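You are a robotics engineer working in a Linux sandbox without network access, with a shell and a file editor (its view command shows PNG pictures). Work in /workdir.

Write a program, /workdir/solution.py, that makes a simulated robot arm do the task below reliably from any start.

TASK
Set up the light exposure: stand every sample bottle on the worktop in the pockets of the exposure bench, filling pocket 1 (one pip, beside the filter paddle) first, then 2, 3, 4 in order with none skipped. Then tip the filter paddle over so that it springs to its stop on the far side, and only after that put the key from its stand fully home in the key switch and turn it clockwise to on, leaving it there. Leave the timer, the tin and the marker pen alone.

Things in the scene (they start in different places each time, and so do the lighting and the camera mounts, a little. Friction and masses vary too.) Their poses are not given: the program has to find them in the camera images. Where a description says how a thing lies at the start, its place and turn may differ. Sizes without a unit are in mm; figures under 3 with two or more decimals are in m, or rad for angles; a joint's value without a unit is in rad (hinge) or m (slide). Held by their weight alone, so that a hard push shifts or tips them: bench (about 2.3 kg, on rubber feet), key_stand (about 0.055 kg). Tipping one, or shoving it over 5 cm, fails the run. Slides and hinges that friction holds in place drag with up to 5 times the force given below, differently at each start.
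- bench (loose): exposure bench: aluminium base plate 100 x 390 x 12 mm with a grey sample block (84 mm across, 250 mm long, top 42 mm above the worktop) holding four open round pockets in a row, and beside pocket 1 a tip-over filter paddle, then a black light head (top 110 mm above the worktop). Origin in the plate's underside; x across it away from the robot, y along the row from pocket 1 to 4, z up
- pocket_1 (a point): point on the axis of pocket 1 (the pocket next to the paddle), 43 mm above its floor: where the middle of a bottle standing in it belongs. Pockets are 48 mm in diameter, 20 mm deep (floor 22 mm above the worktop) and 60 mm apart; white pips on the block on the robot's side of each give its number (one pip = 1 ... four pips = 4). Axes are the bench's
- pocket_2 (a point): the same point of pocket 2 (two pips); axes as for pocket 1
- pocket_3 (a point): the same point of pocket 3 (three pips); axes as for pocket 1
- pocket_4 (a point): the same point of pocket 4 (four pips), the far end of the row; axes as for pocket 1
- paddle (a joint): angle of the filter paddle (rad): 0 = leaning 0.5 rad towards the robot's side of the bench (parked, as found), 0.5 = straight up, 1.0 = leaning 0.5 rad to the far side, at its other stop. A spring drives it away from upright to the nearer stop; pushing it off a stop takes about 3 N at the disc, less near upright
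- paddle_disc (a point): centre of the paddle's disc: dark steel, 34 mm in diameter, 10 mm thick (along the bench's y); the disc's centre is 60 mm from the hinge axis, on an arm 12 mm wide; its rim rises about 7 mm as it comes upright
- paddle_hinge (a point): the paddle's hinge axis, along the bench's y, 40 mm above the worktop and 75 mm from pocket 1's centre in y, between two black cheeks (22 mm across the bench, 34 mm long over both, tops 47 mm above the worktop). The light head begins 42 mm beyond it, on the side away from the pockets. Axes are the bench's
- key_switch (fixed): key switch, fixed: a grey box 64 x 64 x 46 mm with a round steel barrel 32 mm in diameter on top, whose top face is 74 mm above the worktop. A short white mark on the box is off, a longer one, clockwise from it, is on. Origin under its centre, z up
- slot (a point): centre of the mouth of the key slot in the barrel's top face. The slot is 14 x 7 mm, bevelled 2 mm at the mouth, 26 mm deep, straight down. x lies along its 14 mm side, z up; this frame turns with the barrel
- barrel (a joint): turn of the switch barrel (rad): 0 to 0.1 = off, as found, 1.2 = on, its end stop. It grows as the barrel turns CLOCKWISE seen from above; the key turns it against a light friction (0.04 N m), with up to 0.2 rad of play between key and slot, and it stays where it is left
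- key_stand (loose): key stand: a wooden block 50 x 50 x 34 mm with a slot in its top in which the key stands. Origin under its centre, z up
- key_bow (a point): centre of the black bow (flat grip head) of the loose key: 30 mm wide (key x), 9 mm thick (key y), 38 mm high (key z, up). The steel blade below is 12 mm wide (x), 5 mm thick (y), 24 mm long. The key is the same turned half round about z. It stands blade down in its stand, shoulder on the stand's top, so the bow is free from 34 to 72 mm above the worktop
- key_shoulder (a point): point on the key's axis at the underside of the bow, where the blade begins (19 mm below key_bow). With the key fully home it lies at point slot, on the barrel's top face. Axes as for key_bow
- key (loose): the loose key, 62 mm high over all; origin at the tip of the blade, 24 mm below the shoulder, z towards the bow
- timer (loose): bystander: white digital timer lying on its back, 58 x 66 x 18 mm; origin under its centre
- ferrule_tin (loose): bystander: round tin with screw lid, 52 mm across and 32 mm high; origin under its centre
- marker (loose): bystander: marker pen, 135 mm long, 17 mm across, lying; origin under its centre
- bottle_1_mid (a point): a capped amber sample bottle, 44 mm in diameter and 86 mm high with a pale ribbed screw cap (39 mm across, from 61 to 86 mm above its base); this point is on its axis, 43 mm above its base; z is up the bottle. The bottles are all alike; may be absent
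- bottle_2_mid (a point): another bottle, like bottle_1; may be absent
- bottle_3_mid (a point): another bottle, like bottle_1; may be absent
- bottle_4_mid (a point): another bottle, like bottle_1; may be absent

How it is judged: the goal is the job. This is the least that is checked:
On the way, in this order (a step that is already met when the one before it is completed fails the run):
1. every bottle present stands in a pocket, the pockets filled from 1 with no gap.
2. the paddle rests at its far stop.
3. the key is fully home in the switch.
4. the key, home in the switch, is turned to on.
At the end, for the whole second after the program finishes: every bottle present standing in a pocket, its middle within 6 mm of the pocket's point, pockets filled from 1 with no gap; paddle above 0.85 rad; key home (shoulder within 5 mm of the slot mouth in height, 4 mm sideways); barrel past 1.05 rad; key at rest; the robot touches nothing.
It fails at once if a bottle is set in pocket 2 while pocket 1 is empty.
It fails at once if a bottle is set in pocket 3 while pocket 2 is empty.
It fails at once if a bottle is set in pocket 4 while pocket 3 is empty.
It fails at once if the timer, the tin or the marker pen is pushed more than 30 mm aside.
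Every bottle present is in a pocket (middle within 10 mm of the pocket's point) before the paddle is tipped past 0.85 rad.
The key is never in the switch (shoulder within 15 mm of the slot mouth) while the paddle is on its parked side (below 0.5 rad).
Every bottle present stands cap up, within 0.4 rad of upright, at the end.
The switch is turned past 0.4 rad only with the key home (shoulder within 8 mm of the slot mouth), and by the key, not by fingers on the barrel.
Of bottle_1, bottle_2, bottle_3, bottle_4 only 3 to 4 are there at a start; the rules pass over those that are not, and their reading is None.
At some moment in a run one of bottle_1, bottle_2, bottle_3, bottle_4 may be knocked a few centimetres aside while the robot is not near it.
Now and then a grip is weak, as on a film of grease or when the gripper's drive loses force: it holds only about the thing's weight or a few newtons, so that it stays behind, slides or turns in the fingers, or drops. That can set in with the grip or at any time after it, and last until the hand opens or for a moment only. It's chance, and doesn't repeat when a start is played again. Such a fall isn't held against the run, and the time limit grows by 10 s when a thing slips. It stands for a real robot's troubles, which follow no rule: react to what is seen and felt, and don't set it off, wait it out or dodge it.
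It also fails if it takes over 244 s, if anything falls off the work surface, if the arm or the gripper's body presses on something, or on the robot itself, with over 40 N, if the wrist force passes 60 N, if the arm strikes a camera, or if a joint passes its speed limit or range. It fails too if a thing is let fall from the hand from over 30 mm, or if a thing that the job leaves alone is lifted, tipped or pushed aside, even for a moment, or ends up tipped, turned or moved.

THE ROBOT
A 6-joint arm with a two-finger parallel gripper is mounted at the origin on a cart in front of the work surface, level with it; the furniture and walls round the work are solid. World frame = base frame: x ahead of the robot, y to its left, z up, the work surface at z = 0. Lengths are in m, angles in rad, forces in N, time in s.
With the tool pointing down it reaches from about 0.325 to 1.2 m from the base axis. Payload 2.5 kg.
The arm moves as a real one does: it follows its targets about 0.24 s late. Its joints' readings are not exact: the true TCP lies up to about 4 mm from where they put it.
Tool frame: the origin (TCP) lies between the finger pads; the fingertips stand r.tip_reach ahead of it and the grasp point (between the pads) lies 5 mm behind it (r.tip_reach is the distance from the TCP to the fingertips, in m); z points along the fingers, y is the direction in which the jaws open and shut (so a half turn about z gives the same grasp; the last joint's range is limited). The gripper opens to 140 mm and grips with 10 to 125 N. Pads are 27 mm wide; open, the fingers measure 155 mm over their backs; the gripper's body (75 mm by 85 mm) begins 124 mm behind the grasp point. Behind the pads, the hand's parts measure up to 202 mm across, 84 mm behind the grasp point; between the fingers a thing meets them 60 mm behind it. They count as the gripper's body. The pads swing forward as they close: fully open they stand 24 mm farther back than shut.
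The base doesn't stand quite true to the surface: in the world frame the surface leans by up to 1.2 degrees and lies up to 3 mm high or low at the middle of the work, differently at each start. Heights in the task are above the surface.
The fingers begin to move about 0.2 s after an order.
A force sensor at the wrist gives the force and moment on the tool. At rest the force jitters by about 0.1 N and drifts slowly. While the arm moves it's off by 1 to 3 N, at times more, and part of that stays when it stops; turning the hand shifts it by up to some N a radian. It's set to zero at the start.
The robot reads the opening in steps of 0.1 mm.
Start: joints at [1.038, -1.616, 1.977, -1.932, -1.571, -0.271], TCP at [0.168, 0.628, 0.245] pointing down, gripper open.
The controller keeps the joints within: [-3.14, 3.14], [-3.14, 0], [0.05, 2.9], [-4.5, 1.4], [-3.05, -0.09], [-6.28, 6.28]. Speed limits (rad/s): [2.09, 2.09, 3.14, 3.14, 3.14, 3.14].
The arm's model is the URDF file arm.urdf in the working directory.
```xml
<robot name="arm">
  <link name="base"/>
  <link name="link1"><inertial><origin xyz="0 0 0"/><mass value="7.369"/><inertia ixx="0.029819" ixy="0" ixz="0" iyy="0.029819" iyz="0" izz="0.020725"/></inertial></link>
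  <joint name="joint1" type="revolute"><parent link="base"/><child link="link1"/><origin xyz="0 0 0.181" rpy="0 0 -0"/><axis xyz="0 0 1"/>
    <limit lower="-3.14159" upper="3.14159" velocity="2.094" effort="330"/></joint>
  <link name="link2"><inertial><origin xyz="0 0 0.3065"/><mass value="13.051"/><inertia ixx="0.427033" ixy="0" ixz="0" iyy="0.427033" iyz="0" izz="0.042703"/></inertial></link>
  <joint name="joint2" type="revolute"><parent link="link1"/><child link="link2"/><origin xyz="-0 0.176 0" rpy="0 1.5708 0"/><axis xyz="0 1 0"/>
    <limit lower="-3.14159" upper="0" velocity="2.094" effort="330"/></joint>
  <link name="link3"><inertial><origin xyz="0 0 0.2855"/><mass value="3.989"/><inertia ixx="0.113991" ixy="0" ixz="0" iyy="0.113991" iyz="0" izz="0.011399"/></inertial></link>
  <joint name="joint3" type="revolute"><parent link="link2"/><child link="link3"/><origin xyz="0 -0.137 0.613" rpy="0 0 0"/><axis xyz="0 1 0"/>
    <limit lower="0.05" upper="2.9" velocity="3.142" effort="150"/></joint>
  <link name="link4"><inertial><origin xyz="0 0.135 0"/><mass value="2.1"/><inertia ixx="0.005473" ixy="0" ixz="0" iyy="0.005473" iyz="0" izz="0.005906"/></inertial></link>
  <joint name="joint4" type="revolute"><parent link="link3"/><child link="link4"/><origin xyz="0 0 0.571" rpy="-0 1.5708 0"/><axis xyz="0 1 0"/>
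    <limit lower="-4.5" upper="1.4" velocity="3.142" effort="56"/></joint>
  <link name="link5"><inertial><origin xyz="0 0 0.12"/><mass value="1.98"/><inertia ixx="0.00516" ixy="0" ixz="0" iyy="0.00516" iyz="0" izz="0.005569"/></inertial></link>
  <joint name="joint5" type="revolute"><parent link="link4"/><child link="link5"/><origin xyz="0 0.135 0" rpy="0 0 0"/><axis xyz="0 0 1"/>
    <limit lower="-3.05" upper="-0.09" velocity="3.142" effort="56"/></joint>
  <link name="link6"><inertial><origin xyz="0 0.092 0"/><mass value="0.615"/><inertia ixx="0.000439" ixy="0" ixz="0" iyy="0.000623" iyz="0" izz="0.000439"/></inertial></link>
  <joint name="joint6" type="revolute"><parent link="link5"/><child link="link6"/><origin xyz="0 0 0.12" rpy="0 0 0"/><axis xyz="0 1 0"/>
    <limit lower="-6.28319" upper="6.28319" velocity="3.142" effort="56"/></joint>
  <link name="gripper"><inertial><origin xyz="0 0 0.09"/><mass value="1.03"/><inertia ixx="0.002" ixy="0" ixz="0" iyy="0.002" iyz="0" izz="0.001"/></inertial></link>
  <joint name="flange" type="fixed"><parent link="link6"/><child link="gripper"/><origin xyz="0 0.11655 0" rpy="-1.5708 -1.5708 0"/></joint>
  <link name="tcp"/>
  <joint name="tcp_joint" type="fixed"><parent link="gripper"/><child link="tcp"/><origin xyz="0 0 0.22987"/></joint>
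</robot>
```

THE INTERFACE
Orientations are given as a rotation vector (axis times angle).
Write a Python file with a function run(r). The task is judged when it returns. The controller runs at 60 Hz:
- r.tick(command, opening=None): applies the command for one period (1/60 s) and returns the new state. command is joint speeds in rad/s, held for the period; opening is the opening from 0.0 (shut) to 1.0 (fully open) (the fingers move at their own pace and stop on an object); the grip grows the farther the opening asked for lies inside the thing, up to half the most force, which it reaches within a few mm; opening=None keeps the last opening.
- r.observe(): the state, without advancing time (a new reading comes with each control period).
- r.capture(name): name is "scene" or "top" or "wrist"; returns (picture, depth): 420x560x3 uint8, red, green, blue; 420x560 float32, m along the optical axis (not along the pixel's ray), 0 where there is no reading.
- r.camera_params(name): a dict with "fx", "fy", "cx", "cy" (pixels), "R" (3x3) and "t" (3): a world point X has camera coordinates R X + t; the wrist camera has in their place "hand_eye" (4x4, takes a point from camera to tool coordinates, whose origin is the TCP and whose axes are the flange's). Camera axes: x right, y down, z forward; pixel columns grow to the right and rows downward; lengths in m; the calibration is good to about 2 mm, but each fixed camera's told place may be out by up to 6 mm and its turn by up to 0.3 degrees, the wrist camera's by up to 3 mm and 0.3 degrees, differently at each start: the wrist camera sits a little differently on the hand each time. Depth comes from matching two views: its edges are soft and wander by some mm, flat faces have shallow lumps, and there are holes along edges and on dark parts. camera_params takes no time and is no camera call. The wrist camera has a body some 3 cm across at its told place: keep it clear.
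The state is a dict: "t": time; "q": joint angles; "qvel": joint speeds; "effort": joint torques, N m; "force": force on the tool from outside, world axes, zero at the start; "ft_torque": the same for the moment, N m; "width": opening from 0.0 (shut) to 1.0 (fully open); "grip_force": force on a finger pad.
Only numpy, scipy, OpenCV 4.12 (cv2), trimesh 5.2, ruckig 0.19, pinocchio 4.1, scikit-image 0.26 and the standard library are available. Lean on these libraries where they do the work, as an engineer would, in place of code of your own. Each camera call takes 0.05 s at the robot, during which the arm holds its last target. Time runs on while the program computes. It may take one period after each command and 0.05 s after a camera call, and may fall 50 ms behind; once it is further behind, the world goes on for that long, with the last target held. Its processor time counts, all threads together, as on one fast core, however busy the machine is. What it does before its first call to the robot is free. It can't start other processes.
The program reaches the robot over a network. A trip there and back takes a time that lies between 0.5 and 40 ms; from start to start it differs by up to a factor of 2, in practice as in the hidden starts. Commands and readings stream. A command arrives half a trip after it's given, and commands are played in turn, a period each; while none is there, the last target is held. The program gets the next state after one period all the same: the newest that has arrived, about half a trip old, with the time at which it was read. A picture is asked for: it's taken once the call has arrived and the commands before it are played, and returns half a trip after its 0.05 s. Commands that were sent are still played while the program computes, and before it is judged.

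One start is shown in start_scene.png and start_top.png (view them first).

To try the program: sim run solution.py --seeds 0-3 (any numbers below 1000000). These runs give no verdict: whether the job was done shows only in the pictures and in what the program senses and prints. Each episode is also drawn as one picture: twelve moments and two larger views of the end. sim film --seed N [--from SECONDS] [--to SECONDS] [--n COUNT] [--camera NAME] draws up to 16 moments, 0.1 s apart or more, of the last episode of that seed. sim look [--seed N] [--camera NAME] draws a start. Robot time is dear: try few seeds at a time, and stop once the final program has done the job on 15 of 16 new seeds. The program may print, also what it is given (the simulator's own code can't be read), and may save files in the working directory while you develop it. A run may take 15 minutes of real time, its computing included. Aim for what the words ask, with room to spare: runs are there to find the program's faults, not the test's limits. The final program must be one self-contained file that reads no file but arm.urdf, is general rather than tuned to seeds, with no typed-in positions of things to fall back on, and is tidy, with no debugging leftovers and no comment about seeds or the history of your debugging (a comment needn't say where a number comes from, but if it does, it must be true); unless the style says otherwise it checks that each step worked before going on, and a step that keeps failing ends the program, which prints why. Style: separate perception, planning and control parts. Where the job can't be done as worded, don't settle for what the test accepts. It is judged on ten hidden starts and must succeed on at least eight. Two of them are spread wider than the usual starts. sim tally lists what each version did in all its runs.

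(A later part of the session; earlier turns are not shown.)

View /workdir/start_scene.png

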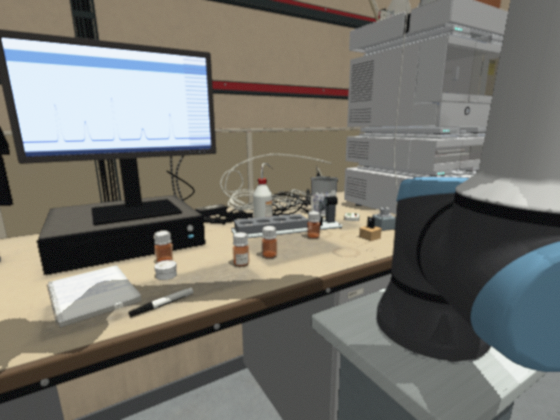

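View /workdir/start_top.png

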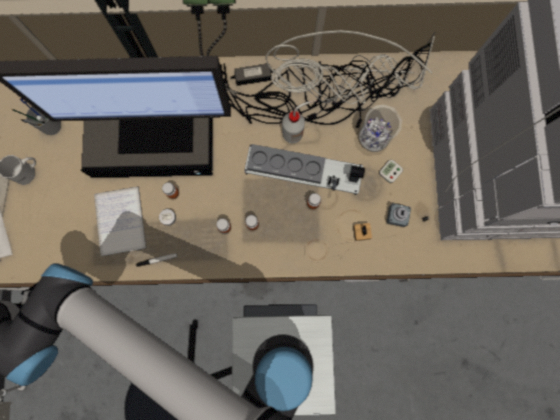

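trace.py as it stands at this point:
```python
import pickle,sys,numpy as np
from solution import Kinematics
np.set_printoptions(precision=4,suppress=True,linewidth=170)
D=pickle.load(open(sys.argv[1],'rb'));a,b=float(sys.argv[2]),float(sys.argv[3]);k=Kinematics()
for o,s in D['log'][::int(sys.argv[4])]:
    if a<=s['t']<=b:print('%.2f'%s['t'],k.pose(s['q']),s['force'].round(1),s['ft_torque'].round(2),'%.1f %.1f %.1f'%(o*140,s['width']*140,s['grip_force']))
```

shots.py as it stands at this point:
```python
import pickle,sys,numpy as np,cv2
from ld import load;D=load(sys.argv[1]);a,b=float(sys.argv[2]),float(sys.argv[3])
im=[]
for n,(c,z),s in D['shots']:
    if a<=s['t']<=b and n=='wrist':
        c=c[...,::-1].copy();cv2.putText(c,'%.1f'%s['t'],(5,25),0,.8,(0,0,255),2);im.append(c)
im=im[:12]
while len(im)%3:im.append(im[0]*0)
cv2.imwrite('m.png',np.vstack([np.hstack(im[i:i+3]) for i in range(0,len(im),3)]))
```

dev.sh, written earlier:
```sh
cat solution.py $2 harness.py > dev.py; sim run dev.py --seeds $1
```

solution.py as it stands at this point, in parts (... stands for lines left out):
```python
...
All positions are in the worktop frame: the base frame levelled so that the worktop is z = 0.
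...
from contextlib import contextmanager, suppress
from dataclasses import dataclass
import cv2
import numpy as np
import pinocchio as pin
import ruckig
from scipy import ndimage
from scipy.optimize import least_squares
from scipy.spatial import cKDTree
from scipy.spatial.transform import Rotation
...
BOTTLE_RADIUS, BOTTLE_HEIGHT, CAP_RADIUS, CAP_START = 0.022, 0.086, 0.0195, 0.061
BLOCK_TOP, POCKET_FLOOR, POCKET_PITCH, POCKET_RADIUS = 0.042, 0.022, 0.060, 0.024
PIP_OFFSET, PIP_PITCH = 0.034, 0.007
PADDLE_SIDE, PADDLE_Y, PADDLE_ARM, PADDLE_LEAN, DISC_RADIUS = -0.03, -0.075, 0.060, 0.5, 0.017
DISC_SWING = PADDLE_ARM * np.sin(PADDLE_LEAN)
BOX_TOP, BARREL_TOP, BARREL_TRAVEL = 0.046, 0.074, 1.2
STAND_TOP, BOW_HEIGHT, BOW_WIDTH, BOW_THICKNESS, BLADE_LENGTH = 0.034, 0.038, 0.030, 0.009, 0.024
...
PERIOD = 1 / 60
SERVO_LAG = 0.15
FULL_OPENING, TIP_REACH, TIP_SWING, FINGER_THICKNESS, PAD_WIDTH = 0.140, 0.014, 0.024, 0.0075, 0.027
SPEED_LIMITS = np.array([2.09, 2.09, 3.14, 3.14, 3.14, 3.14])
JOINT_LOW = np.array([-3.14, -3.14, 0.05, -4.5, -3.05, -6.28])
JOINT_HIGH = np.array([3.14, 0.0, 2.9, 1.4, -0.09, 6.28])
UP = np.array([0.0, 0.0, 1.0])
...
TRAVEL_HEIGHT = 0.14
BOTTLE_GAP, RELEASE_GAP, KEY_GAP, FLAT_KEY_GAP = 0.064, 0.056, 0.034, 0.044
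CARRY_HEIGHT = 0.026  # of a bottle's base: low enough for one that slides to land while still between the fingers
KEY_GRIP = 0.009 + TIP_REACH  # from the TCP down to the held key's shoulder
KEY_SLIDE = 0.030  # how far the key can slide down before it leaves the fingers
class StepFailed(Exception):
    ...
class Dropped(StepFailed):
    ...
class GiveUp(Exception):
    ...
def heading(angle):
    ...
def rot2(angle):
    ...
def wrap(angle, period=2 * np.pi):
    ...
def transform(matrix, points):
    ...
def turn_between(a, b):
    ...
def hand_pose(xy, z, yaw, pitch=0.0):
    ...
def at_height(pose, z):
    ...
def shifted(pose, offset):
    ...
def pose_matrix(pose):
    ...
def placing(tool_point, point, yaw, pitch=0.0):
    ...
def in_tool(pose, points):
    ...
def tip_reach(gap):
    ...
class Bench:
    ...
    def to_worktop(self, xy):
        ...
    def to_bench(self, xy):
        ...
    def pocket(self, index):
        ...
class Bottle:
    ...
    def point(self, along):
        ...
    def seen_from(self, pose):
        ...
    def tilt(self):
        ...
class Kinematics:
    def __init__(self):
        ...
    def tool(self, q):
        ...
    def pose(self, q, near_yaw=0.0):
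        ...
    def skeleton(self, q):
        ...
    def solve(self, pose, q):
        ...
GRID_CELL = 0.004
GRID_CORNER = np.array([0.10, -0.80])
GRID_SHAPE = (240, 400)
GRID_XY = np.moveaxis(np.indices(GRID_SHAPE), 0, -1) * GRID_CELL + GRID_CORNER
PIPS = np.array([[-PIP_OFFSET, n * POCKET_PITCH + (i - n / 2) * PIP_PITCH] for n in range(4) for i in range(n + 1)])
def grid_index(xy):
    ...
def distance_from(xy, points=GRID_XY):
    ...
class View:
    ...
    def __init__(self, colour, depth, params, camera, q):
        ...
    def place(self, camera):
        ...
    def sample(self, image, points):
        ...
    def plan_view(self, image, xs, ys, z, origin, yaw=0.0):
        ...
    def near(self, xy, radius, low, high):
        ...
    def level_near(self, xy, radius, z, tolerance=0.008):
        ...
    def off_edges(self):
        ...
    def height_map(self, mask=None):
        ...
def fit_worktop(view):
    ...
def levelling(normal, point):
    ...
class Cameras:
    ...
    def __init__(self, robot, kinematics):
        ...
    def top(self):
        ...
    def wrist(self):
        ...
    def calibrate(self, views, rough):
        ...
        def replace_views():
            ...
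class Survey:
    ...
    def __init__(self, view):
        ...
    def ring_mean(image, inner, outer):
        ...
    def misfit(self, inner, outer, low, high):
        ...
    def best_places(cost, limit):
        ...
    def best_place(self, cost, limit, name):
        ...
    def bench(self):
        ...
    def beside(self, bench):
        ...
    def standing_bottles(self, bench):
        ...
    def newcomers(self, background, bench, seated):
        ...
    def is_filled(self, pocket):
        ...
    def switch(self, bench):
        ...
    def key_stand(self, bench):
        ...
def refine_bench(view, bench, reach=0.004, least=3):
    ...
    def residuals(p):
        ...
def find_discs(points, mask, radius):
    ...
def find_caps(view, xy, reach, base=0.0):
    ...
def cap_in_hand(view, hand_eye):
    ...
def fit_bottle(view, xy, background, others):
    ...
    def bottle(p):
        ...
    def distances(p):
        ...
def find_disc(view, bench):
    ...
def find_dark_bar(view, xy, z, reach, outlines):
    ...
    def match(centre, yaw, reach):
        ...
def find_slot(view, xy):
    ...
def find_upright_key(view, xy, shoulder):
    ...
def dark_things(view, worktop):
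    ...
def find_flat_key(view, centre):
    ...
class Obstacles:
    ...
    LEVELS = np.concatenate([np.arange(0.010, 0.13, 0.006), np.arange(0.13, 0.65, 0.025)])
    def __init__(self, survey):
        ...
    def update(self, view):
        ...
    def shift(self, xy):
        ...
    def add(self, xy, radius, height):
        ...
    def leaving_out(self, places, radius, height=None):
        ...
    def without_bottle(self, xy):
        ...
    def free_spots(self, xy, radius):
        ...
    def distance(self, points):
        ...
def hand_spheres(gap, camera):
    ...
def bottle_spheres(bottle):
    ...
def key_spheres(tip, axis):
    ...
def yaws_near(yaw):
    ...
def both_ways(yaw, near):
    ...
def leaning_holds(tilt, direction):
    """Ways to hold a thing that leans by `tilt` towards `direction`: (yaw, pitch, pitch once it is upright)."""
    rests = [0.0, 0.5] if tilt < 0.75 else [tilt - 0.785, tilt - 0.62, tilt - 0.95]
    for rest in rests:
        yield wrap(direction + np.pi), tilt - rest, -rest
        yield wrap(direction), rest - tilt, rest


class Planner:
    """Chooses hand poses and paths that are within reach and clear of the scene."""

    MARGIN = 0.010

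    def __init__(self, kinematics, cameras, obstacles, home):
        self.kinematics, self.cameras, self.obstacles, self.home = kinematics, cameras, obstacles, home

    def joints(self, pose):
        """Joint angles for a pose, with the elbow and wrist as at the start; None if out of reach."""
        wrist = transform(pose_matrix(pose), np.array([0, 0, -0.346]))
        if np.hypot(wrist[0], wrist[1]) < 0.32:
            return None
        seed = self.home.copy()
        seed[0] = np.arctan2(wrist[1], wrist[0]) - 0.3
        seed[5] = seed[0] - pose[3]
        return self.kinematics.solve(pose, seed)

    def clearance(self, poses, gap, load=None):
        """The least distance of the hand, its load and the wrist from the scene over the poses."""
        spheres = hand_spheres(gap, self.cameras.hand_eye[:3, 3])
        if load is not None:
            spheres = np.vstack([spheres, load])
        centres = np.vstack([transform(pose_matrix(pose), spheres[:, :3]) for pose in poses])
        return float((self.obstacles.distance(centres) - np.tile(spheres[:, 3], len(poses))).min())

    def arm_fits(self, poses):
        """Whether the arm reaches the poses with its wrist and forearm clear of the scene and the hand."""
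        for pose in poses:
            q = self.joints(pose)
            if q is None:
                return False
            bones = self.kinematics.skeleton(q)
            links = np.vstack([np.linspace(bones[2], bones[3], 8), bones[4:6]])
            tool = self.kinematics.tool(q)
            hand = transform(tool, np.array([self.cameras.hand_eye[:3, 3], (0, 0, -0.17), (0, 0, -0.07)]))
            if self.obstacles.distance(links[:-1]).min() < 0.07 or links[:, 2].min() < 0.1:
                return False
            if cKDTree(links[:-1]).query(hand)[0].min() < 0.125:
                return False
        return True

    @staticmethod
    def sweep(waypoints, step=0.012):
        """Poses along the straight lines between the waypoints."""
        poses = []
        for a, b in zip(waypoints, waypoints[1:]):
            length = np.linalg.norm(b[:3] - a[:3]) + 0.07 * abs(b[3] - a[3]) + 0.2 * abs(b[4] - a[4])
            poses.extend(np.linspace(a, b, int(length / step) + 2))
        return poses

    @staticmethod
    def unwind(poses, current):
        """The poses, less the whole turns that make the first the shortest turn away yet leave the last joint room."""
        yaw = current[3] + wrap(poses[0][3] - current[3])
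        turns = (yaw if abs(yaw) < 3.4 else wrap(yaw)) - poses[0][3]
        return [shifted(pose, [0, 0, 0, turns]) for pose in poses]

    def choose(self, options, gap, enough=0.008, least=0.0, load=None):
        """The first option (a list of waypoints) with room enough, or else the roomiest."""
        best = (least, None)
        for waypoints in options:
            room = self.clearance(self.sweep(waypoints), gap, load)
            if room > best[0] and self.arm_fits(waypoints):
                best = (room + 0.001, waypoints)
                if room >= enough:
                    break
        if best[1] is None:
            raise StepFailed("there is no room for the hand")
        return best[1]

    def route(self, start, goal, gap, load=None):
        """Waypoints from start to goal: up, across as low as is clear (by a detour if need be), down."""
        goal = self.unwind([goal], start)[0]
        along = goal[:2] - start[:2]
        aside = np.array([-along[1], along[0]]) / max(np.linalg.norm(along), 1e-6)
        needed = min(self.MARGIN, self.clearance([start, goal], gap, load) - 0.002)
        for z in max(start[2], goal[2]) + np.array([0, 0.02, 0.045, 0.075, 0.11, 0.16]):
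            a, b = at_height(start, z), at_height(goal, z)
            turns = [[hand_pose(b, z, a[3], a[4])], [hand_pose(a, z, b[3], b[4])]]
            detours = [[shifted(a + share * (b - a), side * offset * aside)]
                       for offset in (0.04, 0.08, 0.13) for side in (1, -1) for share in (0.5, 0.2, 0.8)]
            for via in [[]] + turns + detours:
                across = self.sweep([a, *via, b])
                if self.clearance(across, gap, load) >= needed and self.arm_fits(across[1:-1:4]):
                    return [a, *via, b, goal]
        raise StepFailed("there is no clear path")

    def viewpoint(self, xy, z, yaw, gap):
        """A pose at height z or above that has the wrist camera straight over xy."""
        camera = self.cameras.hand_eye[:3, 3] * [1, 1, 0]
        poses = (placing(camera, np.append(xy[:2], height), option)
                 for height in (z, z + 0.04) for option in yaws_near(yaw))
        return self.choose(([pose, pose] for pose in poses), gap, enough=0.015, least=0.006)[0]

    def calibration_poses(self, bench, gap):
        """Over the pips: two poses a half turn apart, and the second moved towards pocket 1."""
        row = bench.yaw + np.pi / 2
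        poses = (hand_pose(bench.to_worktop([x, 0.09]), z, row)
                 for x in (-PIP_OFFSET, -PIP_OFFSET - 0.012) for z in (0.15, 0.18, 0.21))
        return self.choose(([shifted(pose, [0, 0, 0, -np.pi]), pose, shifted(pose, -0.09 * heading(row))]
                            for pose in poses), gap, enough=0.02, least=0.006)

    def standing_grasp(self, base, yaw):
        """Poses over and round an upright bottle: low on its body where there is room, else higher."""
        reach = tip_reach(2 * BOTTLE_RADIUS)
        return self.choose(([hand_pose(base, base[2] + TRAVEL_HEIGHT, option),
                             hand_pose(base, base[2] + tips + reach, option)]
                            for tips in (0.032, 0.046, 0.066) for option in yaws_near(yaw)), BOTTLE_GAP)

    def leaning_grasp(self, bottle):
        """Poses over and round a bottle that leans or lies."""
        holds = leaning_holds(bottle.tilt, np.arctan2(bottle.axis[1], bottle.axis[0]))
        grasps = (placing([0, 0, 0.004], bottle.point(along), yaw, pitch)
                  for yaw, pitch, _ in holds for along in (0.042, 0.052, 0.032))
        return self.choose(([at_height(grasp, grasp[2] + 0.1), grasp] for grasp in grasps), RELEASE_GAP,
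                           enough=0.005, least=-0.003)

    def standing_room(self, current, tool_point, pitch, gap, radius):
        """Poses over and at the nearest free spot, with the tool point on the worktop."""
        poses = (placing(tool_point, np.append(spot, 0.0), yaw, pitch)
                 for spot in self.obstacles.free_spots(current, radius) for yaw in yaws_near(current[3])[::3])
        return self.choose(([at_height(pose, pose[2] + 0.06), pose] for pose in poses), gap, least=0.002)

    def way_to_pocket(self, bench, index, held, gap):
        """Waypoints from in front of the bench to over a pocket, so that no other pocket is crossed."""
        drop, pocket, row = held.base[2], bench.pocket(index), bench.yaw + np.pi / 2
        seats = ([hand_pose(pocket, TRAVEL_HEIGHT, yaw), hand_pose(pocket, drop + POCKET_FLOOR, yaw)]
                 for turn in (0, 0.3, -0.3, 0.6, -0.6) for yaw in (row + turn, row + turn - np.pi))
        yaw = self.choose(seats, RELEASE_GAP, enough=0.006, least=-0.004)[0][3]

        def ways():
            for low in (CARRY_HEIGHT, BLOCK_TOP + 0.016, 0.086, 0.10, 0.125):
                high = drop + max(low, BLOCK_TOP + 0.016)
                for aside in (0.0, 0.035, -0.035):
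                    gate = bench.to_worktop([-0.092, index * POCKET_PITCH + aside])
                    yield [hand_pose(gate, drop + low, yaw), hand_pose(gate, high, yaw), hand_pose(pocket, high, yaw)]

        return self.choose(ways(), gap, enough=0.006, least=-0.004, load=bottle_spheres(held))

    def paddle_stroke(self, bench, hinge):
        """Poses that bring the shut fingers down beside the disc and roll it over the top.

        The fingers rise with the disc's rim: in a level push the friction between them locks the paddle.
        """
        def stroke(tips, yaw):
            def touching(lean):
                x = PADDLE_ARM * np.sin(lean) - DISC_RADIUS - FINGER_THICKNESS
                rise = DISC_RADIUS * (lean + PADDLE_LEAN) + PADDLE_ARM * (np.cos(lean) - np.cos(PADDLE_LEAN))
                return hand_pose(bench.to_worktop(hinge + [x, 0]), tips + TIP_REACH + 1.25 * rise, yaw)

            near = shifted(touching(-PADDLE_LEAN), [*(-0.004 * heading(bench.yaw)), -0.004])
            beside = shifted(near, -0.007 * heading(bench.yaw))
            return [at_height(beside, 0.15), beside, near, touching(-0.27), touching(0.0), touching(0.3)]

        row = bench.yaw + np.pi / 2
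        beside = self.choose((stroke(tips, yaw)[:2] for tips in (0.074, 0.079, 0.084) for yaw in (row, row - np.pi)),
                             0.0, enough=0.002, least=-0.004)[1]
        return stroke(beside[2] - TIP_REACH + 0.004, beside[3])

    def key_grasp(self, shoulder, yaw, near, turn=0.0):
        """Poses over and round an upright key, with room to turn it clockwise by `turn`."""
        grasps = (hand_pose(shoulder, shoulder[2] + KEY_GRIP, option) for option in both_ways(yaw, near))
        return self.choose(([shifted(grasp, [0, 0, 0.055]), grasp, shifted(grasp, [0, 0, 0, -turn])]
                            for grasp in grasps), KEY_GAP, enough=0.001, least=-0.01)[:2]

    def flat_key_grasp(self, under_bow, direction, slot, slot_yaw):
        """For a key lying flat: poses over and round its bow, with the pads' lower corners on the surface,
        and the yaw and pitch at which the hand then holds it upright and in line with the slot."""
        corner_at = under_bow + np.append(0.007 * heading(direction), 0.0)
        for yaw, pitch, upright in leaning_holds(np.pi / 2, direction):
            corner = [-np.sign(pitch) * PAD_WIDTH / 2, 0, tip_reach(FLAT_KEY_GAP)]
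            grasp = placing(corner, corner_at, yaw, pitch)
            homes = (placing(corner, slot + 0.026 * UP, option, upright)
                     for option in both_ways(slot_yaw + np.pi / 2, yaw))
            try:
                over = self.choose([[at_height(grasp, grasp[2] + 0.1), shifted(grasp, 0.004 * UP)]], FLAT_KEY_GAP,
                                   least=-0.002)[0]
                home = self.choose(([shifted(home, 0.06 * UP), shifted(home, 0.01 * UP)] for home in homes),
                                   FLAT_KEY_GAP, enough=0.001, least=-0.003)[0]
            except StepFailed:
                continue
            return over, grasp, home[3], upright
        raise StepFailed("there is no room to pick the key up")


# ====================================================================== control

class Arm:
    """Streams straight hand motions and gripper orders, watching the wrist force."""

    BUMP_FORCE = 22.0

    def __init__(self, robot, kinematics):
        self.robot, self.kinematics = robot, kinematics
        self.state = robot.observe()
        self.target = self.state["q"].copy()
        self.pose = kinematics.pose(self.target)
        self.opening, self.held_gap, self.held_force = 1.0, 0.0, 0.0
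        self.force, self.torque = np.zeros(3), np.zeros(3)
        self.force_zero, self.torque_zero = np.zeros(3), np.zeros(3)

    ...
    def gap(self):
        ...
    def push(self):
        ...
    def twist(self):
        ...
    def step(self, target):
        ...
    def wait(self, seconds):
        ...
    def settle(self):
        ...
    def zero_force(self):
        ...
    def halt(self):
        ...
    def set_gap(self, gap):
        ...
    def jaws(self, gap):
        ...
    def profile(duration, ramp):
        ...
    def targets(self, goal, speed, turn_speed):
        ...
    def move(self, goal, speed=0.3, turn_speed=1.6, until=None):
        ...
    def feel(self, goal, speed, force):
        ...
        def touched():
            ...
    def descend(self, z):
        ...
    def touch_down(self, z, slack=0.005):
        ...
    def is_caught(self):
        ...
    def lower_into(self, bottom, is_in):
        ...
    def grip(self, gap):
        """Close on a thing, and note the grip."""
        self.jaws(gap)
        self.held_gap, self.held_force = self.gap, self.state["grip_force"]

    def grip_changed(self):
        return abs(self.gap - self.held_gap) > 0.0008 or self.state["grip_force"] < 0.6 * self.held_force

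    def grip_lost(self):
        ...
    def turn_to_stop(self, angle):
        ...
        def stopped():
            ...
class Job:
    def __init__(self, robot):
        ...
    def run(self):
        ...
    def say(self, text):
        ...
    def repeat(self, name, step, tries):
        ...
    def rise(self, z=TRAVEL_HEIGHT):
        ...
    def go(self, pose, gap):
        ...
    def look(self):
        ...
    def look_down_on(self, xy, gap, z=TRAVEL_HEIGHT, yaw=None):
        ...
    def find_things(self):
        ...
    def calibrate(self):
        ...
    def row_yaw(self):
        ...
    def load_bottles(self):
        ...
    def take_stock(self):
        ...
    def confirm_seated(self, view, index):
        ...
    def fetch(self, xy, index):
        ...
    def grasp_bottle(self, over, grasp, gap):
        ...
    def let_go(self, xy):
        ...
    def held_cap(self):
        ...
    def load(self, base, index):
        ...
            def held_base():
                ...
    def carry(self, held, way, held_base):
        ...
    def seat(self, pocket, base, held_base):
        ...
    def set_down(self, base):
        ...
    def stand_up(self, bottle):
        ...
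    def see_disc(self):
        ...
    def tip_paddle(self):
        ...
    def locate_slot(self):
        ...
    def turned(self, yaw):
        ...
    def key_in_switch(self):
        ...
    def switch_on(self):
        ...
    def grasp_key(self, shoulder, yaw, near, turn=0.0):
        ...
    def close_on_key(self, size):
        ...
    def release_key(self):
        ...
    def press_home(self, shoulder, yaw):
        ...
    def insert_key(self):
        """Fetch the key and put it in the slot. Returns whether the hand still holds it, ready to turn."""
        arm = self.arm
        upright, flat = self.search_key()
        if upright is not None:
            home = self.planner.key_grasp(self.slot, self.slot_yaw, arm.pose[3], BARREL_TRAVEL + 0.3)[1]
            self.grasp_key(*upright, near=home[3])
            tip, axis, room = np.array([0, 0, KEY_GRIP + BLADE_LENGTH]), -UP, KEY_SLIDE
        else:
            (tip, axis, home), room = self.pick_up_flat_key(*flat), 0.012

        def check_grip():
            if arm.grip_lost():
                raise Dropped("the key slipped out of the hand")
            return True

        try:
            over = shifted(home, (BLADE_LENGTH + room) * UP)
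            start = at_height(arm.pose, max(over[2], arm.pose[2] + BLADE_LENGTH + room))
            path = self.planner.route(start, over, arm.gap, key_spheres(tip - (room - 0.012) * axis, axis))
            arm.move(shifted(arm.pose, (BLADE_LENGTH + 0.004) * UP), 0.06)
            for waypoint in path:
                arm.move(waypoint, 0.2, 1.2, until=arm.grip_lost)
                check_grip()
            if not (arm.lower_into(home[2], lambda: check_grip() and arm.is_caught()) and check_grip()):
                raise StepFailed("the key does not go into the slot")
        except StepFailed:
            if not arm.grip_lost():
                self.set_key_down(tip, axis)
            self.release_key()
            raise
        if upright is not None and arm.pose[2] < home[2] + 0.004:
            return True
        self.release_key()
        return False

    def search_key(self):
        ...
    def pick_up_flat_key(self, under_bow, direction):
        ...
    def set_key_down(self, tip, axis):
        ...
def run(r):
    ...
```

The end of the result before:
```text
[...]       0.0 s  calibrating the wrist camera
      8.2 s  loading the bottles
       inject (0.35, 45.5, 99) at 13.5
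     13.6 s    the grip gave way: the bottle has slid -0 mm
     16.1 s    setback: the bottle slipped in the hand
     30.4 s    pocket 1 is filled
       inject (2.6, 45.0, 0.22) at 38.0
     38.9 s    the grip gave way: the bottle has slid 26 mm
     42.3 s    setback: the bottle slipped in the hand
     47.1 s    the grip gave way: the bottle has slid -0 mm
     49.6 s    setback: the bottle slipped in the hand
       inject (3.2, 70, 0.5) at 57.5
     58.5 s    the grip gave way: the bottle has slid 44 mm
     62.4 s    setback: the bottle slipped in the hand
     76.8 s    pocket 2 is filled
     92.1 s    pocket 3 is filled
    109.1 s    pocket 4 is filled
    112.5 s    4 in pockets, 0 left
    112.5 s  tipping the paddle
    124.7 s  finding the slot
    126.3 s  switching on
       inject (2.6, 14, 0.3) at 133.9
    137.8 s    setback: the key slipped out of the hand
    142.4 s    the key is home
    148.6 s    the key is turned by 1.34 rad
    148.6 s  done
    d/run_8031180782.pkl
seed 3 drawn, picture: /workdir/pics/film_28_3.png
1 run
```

```bash
cd /workdir; F=d/run_8031180782.pkl; python trace.py $F 46 49.3 6; echo; python trace.py $F 133.5 137 12; python shots.py $F 38 66
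```

View /workdir/m.png

```text
46.02 [ 0.5375 -0.0018  0.0684  0.9019  0.0189] [0.3 0.1 0.1] [-0.03  0.05  0.  ] 64.0 64.0 0.0
46.12 [ 0.5376 -0.0017  0.0583  0.9019  0.0188] [-0.5  0.3 -0.7] [-0.02  0.05 -0.  ] 64.0 64.0 0.0
46.22 [ 0.5376 -0.0016  0.0508  0.9019  0.0187] [ 0.2  0.2 -0.4] [-0.02  0.04 -0.  ] 64.0 64.0 0.0
46.32 [ 0.5376 -0.0016  0.0465  0.9018  0.0187] [-0.1  0.1 -0.8] [-0.02  0.05  0.  ] 64.0 64.0 0.0
46.42 [ 0.5376 -0.0015  0.045   0.9019  0.0187] [ 0.3 -0.1 -0.1] [-0.02  0.05 -0.  ] 64.0 64.0 0.0
46.52 [ 0.5377 -0.0016  0.0449  0.9019  0.0188] [ 0.1 -0.4 -0.1] [-0.02  0.05 -0.  ] 25.0 64.0 0.0
46.62 [ 0.5377 -0.0016  0.0449  0.9019  0.0189] [0.1 0.1 0.2] [-0.02  0.04 -0.  ] 25.0 64.0 0.0
46.72 [ 0.5377 -0.0015  0.0449  0.9019  0.0189] [ 0.4 -0.2  0.2] [-0.02  0.05 -0.  ] 25.0 47.9 0.0
46.82 [ 0.5382 -0.0017  0.0454  0.9019  0.0193] [ 0.2 -0.1  6.6] [ 0.05  0.02 -0.  ] 25.0 39.9 61.8
46.92 [ 0.5382 -0.0017  0.0454  0.9019  0.0192] [ 1.  -0.2  3.5] [-0.1  -0.31 -0.01] 25.0 39.9 61.6
47.08 [ 0.5377 -0.0016  0.045   0.9019  0.0189] [ 0.3 -0.1  0.4] [-0.03  0.01 -0.  ] 25.0 42.6 15.2
47.31 [ 0.5377 -0.0016  0.045   0.9019  0.0189] [-0.  -0.   0.1] [-0.02  0.01 -0.  ] 25.0 42.6 14.9
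47.41 [ 0.5377 -0.0016  0.045   0.9019  0.0189] [ 0.2  0.2 -0.1] [-0.02  0.03  0.  ] 25.0 42.6 14.9
47.51 [ 0.5378 -0.0016  0.0449  0.9019  0.0189] [-0.3  0.5  1.9] [0.08 0.2  0.01] 25.0 42.6 14.9
47.61 [ 0.5378 -0.0016  0.0443  0.9019  0.0189] [-0.5  0.2  1.8] [ 0.09  0.19 -0.01] 25.0 42.6 14.9
47.71 [ 0.5378 -0.0016  0.0435  0.9019  0.0189] [-0.4  0.5  1.8] [0.09 0.18 0.  ] 25.0 42.6 14.9
47.81 [ 0.5378 -0.0015  0.0427  0.9019  0.0189] [-0.5  0.2  1.5] [ 0.09  0.18 -0.  ] 25.0 42.6 14.9
47.91 [ 0.5379 -0.0016  0.0419  0.9019  0.0189] [-0.1  0.3  1.7] [0.09 0.18 0.01] 25.0 42.6 14.9
48.01 [ 0.5379 -0.0015  0.0411  0.9019  0.0189] [-0.5  0.4  1.5] [0.09 0.18 0.  ] 25.0 42.7 14.9
48.11 [ 0.5379 -0.0015  0.0404  0.9019  0.0189] [-0.4  0.1  1.5] [0.07 0.16 0.  ] 25.0 42.7 14.9
48.21 [ 0.5379 -0.0016  0.04    0.9019  0.0189] [0.2 0.2 1.4] [0.06 0.16 0.  ] 56.0 42.7 14.9
48.31 [ 0.5379 -0.0015  0.04    0.9019  0.0189] [-0.3  0.1  1.3] [0.07 0.17 0.  ] 56.0 42.7 14.9
48.41 [ 0.5379 -0.0015  0.0399  0.9019  0.0189] [ 0.  -0.1  0.1] [-0.02  0.06  0.  ] 56.0 46.7 0.0
48.51 [ 0.5378 -0.0015  0.0399  0.9019  0.0189] [-0.1 -0.1 -0.1] [-0.02  0.05 -0.  ] 56.0 56.0 0.0
48.61 [ 0.5378 -0.0015  0.0399  0.9019  0.0189] [ 0.2  0.2 -0.2] [-0.02  0.04 -0.  ] 56.0 56.0 0.0
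48.71 [ 0.5377 -0.0015  0.0403  0.9018  0.0188] [-0.3 -0.  -0.4] [-0.02  0.04 -0.01] 56.0 56.0 0.0
48.81 [ 0.5376 -0.0015  0.0437  0.9018  0.0187] [ 0.   0.3 -1. ] [-0.02  0.05 -0.  ] 56.0 56.0 0.0
48.91 [ 0.5374 -0.0016  0.0524  0.9018  0.0186] [ 0.4 -0.1 -1.4] [-0.02  0.06  0.  ] 56.0 56.0 0.0
49.01 [ 0.5373 -0.0018  0.0669  0.9018  0.0186] [-0.2 -0.7 -1.2] [-0.02  0.05 -0.  ] 56.0 56.0 0.0
49.11 [ 0.5374 -0.002   0.0855  0.9018  0.0187] [-0.3 -0.  -1. ] [-0.03  0.05 -0.  ] 56.0 56.0 0.0
49.21 [ 0.5372 -0.0022  0.1052  0.9019  0.0189] [ 0.7 -0.4 -0.1] [-0.02  0.04 -0.  ] 56.0 56.0 0.0

133.57 [ 0.5225 -0.4008  0.1498 -0.0365  0.023 ] [ 0.3 -1.1 -0. ] [-0.17  0.04  0.  ] 0.0 6.4 62.0
133.78 [ 0.5187 -0.3636  0.1501 -0.1281  0.0223] [-0.4 -0.1 -1.3] [-0.04  0.05  0.  ] 0.0 6.4 62.0
133.97 [ 0.5144 -0.3244  0.1502 -0.2251  0.0214] [ 0.3  0.1 -0.2] [ 0.07  0.06 -0.  ] 14.0 6.4 62.0
134.18 [ 0.5112 -0.2985  0.1502 -0.2893  0.0208] [ 0.4  1.2 -0.2] [0.11 0.07 0.  ] 14.0 13.8 0.0
134.38 [ 0.5103 -0.293   0.1501 -0.3037  0.0206] [ 0.1 -0.  -0.1] [-0.01  0.06 -0.  ] 0.0 14.0 0.0
134.57 [ 0.5102 -0.293   0.15   -0.3042  0.0206] [-0.  -0.1 -0. ] [-0.03  0.05 -0.01] 0.0 0.0 0.0
134.78 [ 0.5103 -0.2931  0.1486 -0.304   0.0206] [ 0.  -0.1 -0.3] [-0.03  0.05 -0.  ] 0.0 0.0 0.0
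134.97 [ 0.5104 -0.293   0.1458 -0.3039  0.0206] [-0.  -0.1 -0.3] [-0.03  0.05  0.  ] 0.0 0.0 0.0
135.18 [ 0.5104 -0.293   0.143  -0.3039  0.0206] [ 0.1 -0.  -0.1] [-0.03  0.05 -0.  ] 0.0 0.0 0.0
135.38 [ 0.5105 -0.293   0.1402 -0.3039  0.0206] [-0.3 -0.  -0.1] [-0.03  0.05 -0.  ] 0.0 0.0 0.0
135.57 [ 0.5106 -0.293   0.1374 -0.3039  0.0206] [ 0.1 -0.1 -0.3] [-0.02  0.05 -0.01] 0.0 0.0 0.0
135.78 [ 0.5106 -0.293   0.1346 -0.3039  0.0206] [0.3 0.1 0. ] [-0.03  0.05  0.  ] 0.0 0.0 0.0
135.97 [ 0.5107 -0.293   0.1318 -0.3039  0.0206] [0.  0.1 0. ] [-0.03  0.05 -0.  ] 0.0 0.0 0.0
136.18 [ 0.5107 -0.293   0.129  -0.3039  0.0206] [ 0.2  0.  -0.1] [-0.02  0.05  0.01] 0.0 0.0 0.0
136.38 [ 0.5108 -0.2929  0.1262 -0.3039  0.0206] [0.4 0.3 0.1] [-0.02  0.05 -0.  ] 0.0 0.0 0.0
136.57 [ 0.5109 -0.2929  0.1234 -0.3039  0.0206] [0.3 0.4 0.6] [-0.01  0.08 -0.  ] 0.0 0.0 0.6
136.78 [ 0.5112 -0.2935  0.1232 -0.304   0.0216] [-5.3  2.4 13.8] [0.88 1.94 0.03] 34.0 0.0 6.9
136.97 [ 0.5109 -0.293   0.1231 -0.3039  0.0208] [ 0.2 -0.2 -0.2] [-0.02  0.06 -0.  ] 34.0 33.4 0.0
```

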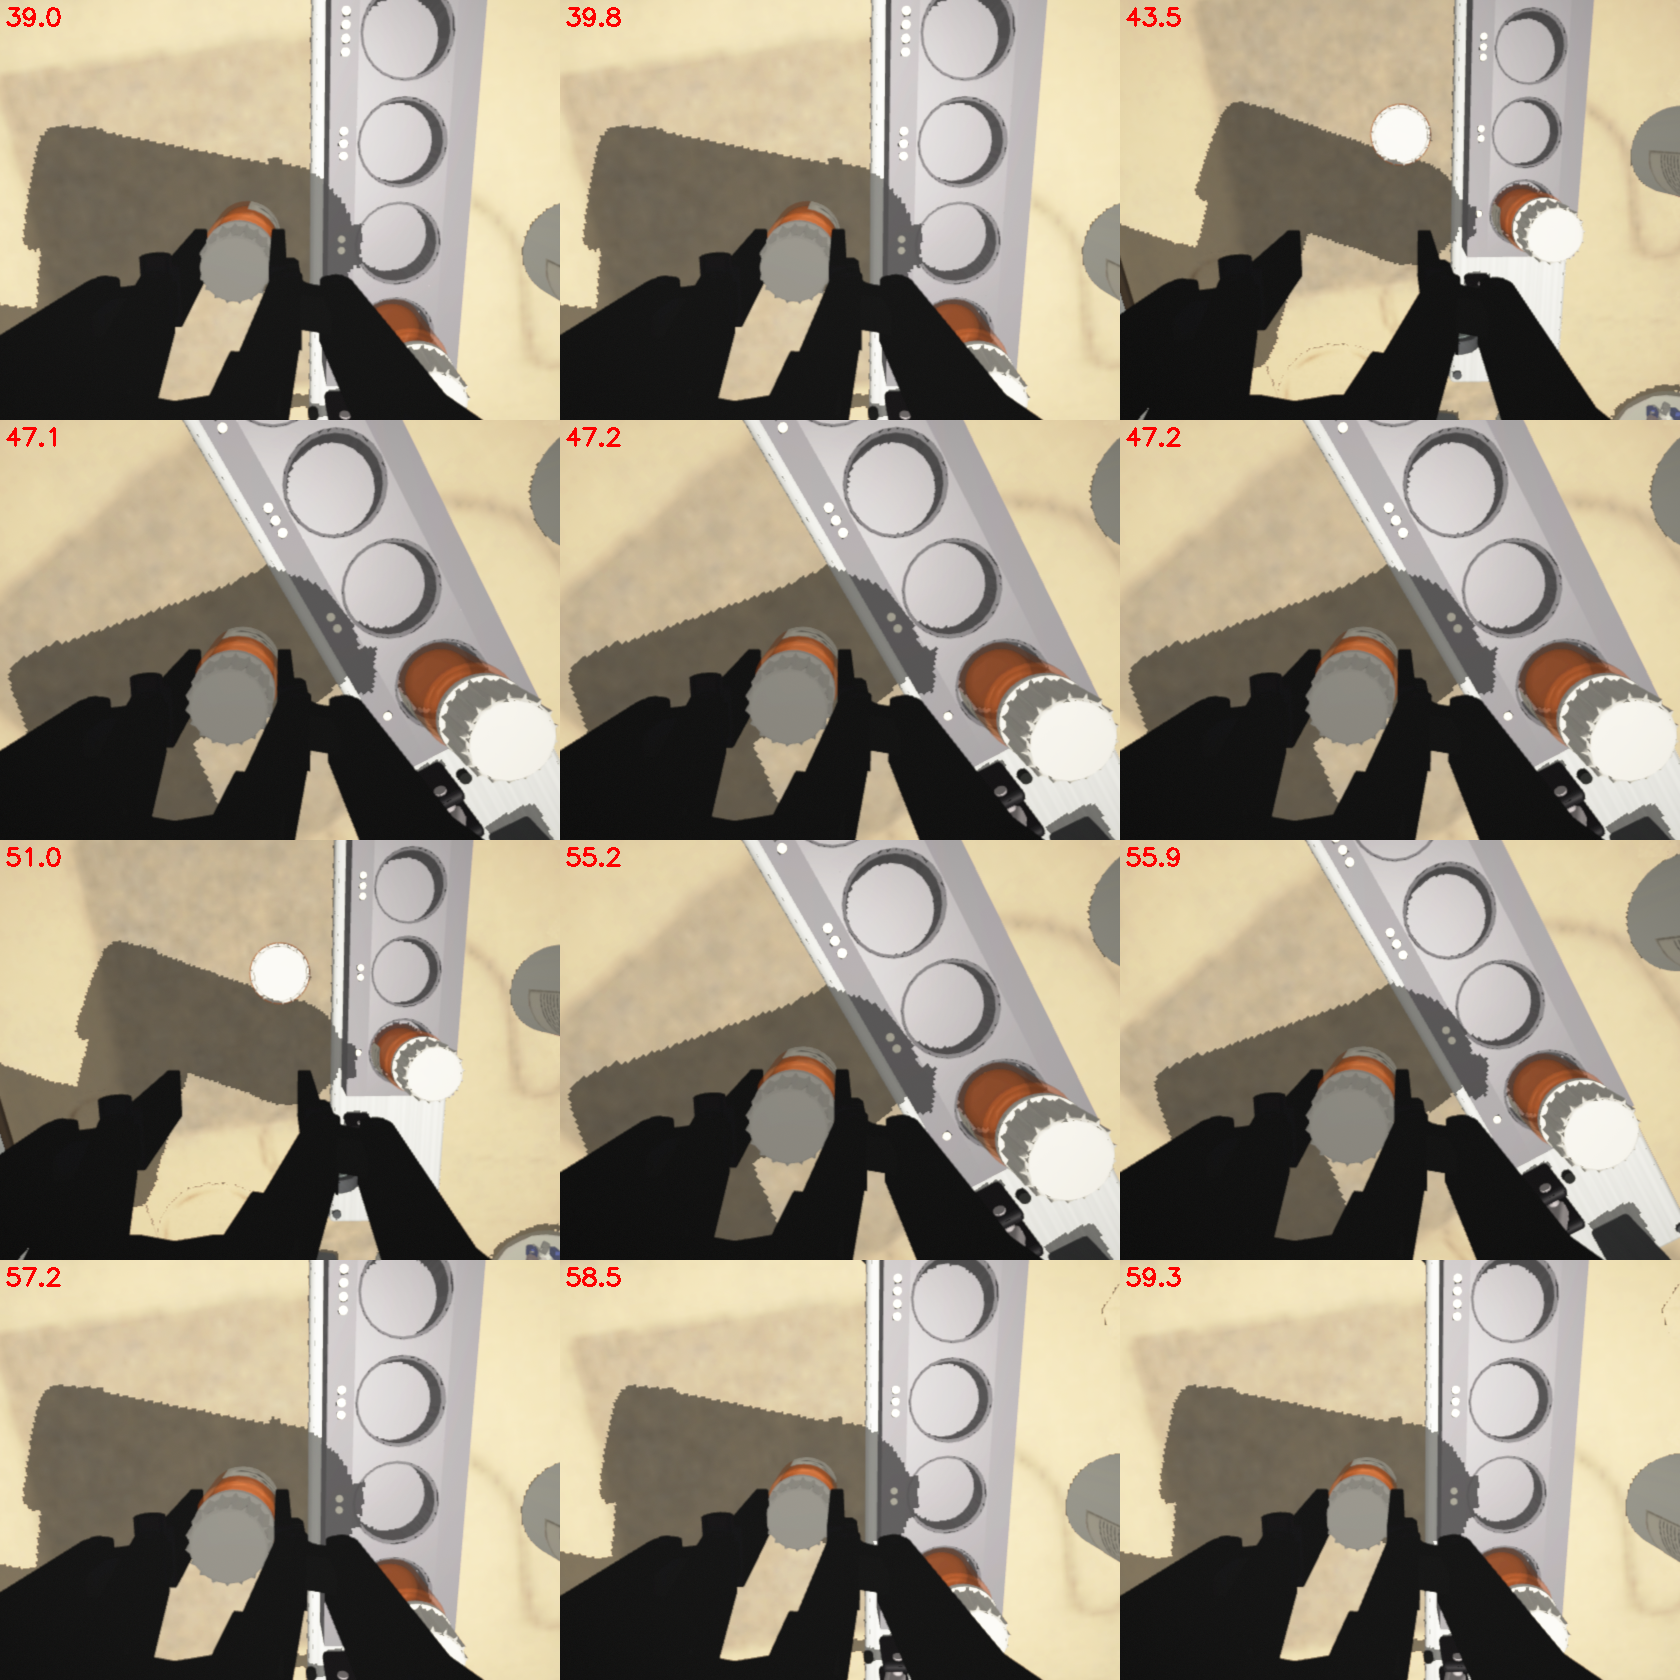

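```bash
cd /workdir; python - <<'E'
exec(open('ed.py').read())
rep('''        self.held_gap, self.held_force = self.gap, self.state["grip_force"]''','''        self.held_gap = self.gap''')
rep('''self.state["grip_force"] < 0.6 * self.held_force''','''self.state["grip_force"] < self.FIRM_GRIP''')
rep("self.opening, self.held_gap, self.held_force = 1.0, 0.0, 0.0","self.opening, self.held_gap = 1.0, 0.0")
rep("    BUMP_FORCE = 22.0\n","    BUMP_FORCE = 22.0\n    FIRM_GRIP = 35.0\n")
rep('''        def check_grip():
''','''        gripped_at = arm.pose.copy()
        if arm.move(shifted(arm.pose, (BLADE_LENGTH - 0.004) * UP), 0.05, until=arm.grip_changed):
            arm.touch_down(gripped_at[2], 0.002)
            self.release_key()
            raise StepFailed("the grip on the key gave way")

        def check_grip():
''')
rep('''            start = at_height(arm.pose, max(over[2], arm.pose[2] + BLADE_LENGTH + room))''','''            start = at_height(arm.pose, max(over[2], gripped_at[2] + BLADE_LENGTH + room))''')
rep('''            arm.move(shifted(arm.pose, (BLADE_LENGTH + 0.004) * UP), 0.06)
''','')
rep("if upright is not None and arm.pose[2] < home[2] + 0.004:","if upright is not None and arm.pose[2] < home[2] + 0.004 and not arm.grip_changed():")
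save()
E
sed -i "s/^PLAN=.*/PLAN={'key':(1.5,40,0.5)}/" x_fault.py
cat x_fault.py > x_topple.py; cat >> x_topple.py <<'E'

_load=Job.load
_n=[0]
def load(self,base,index):
    _n[0]+=1
    if _n[0] in(1,4):
        a=self.arm
        with self.obstacles.leaving_out([base],.034):
            over,g=self.planner.standing_grasp(base,1.57 if _n[0]==1 else -1.2);self.grasp_bottle(over,g,BOTTLE_GAP)
        held=Bottle(base,UP).seen_from(g)
        p=self.planner.standing_room(a.pose,held.point(.02),0.8,RELEASE_GAP,.07)[1]
        for w in self.planner.route(shifted(a.pose,.06*UP),shifted(p,.035*UP),.044,bottle_spheres(held)):a.move(w,.2)
        a.jaws(.064);a.wait(.5);self.rise(.16)
        if _n[0]==1:self.loose=[]
        else:self.loose.append(a.pose[:2].copy())
        self.say('   toppled one')
        return
    _load(self,base,index)
Job.load=load
E
sh dev.sh 4-5 x_topple.py
```

```text
seed 4: ran (139.62 s, 9.18 s of it while the program computed)
  peaks (forces smoothed over 0.04 s; joint_speed as a share of its limit): {'wrist_N': 11.7, 'joint_speed': 0.54}
  printed:
      0.0 s  finding the things
      0.0 s  calibrating the wrist camera
      8.0 s  loading the bottles
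     18.1 s     toppled one
     23.2 s    0 in pockets, 3 left
     28.1 s    standing up a bottle that is 1.59 rad off upright
     56.7 s    pocket 1 is filled
     72.8 s    pocket 2 is filled
     84.6 s     toppled one
     84.6 s    setback: there is no clear path
     90.0 s    2 in pockets, 1 left
     93.8 s    standing up a bottle that is 1.59 rad off upright
     93.8 s    setback: there is no clear path
     97.3 s    2 in pockets, 1 left
    101.1 s    standing up a bottle that is 1.60 rad off upright
    101.1 s    setback: there is no clear path
    104.5 s    2 in pockets, 1 left
    108.3 s    standing up a bottle that is 1.59 rad off upright
    108.3 s    setback: there is no clear path
    111.6 s    2 in pockets, 1 left
    115.4 s    standing up a bottle that is 1.60 rad off upright
    115.4 s    setback: there is no clear path
    118.8 s    2 in pockets, 1 left
    122.5 s    standing up a bottle that is 1.59 rad off upright
    122.5 s    setback: there is no clear path
    125.9 s    2 in pockets, 1 left
    129.7 s    standing up a bottle that is 1.60 rad off upright
    129.7 s    setback: there is no clear path
    133.0 s    2 in pockets, 1 left
    136.8 s    standing up a bottle that is 1.59 rad off upright
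    136.8 s    setback: there is no clear path
    stopped: loading the bottles failed 8 times, last because there is no clear path
    d/run_8313890543.pkl
seed 5: ran (162.52 s, 4.77 s of it while the program computed)
  peaks (forces smoothed over 0.04 s; joint_speed as a share of its limit): {'wrist_N': 26.7, 'joint_speed': 0.54}
  printed:
      0.0 s  finding the things
      0.0 s  calibrating the wrist camera
      8.0 s  loading the bottles
     18.2 s     toppled one
     22.4 s    0 in pockets, 3 left
     26.9 s    standing up a bottle that is 1.60 rad off upright
     47.0 s    the grip gave way: the bottle has slid -0 mm
     50.3 s    setback: the bottle slipped in the hand
     64.6 s    pocket 1 is filled
     73.1 s    setback: the hand bumped into something
     92.6 s    pocket 2 is filled
     96.1 s    2 in pockets, 1 left
    112.6 s    pocket 3 is filled
    115.9 s    3 in pockets, 0 left
    115.9 s  tipping the paddle
    128.1 s  finding the slot
    130.1 s  switching on
       inject (1.5, 40, 0.5) at 137.1
    139.2 s    setback: the key slipped out of the hand
    154.0 s    the key is home
    160.1 s    the key is turned by 1.34 rad
    160.1 s  done
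    d/run_8334736089.pkl
seed 4 drawn, picture: /workdir/pics/film_30_4.png
seed 5 drawn, picture: /workdir/pics/film_30_5.png
2 run
```

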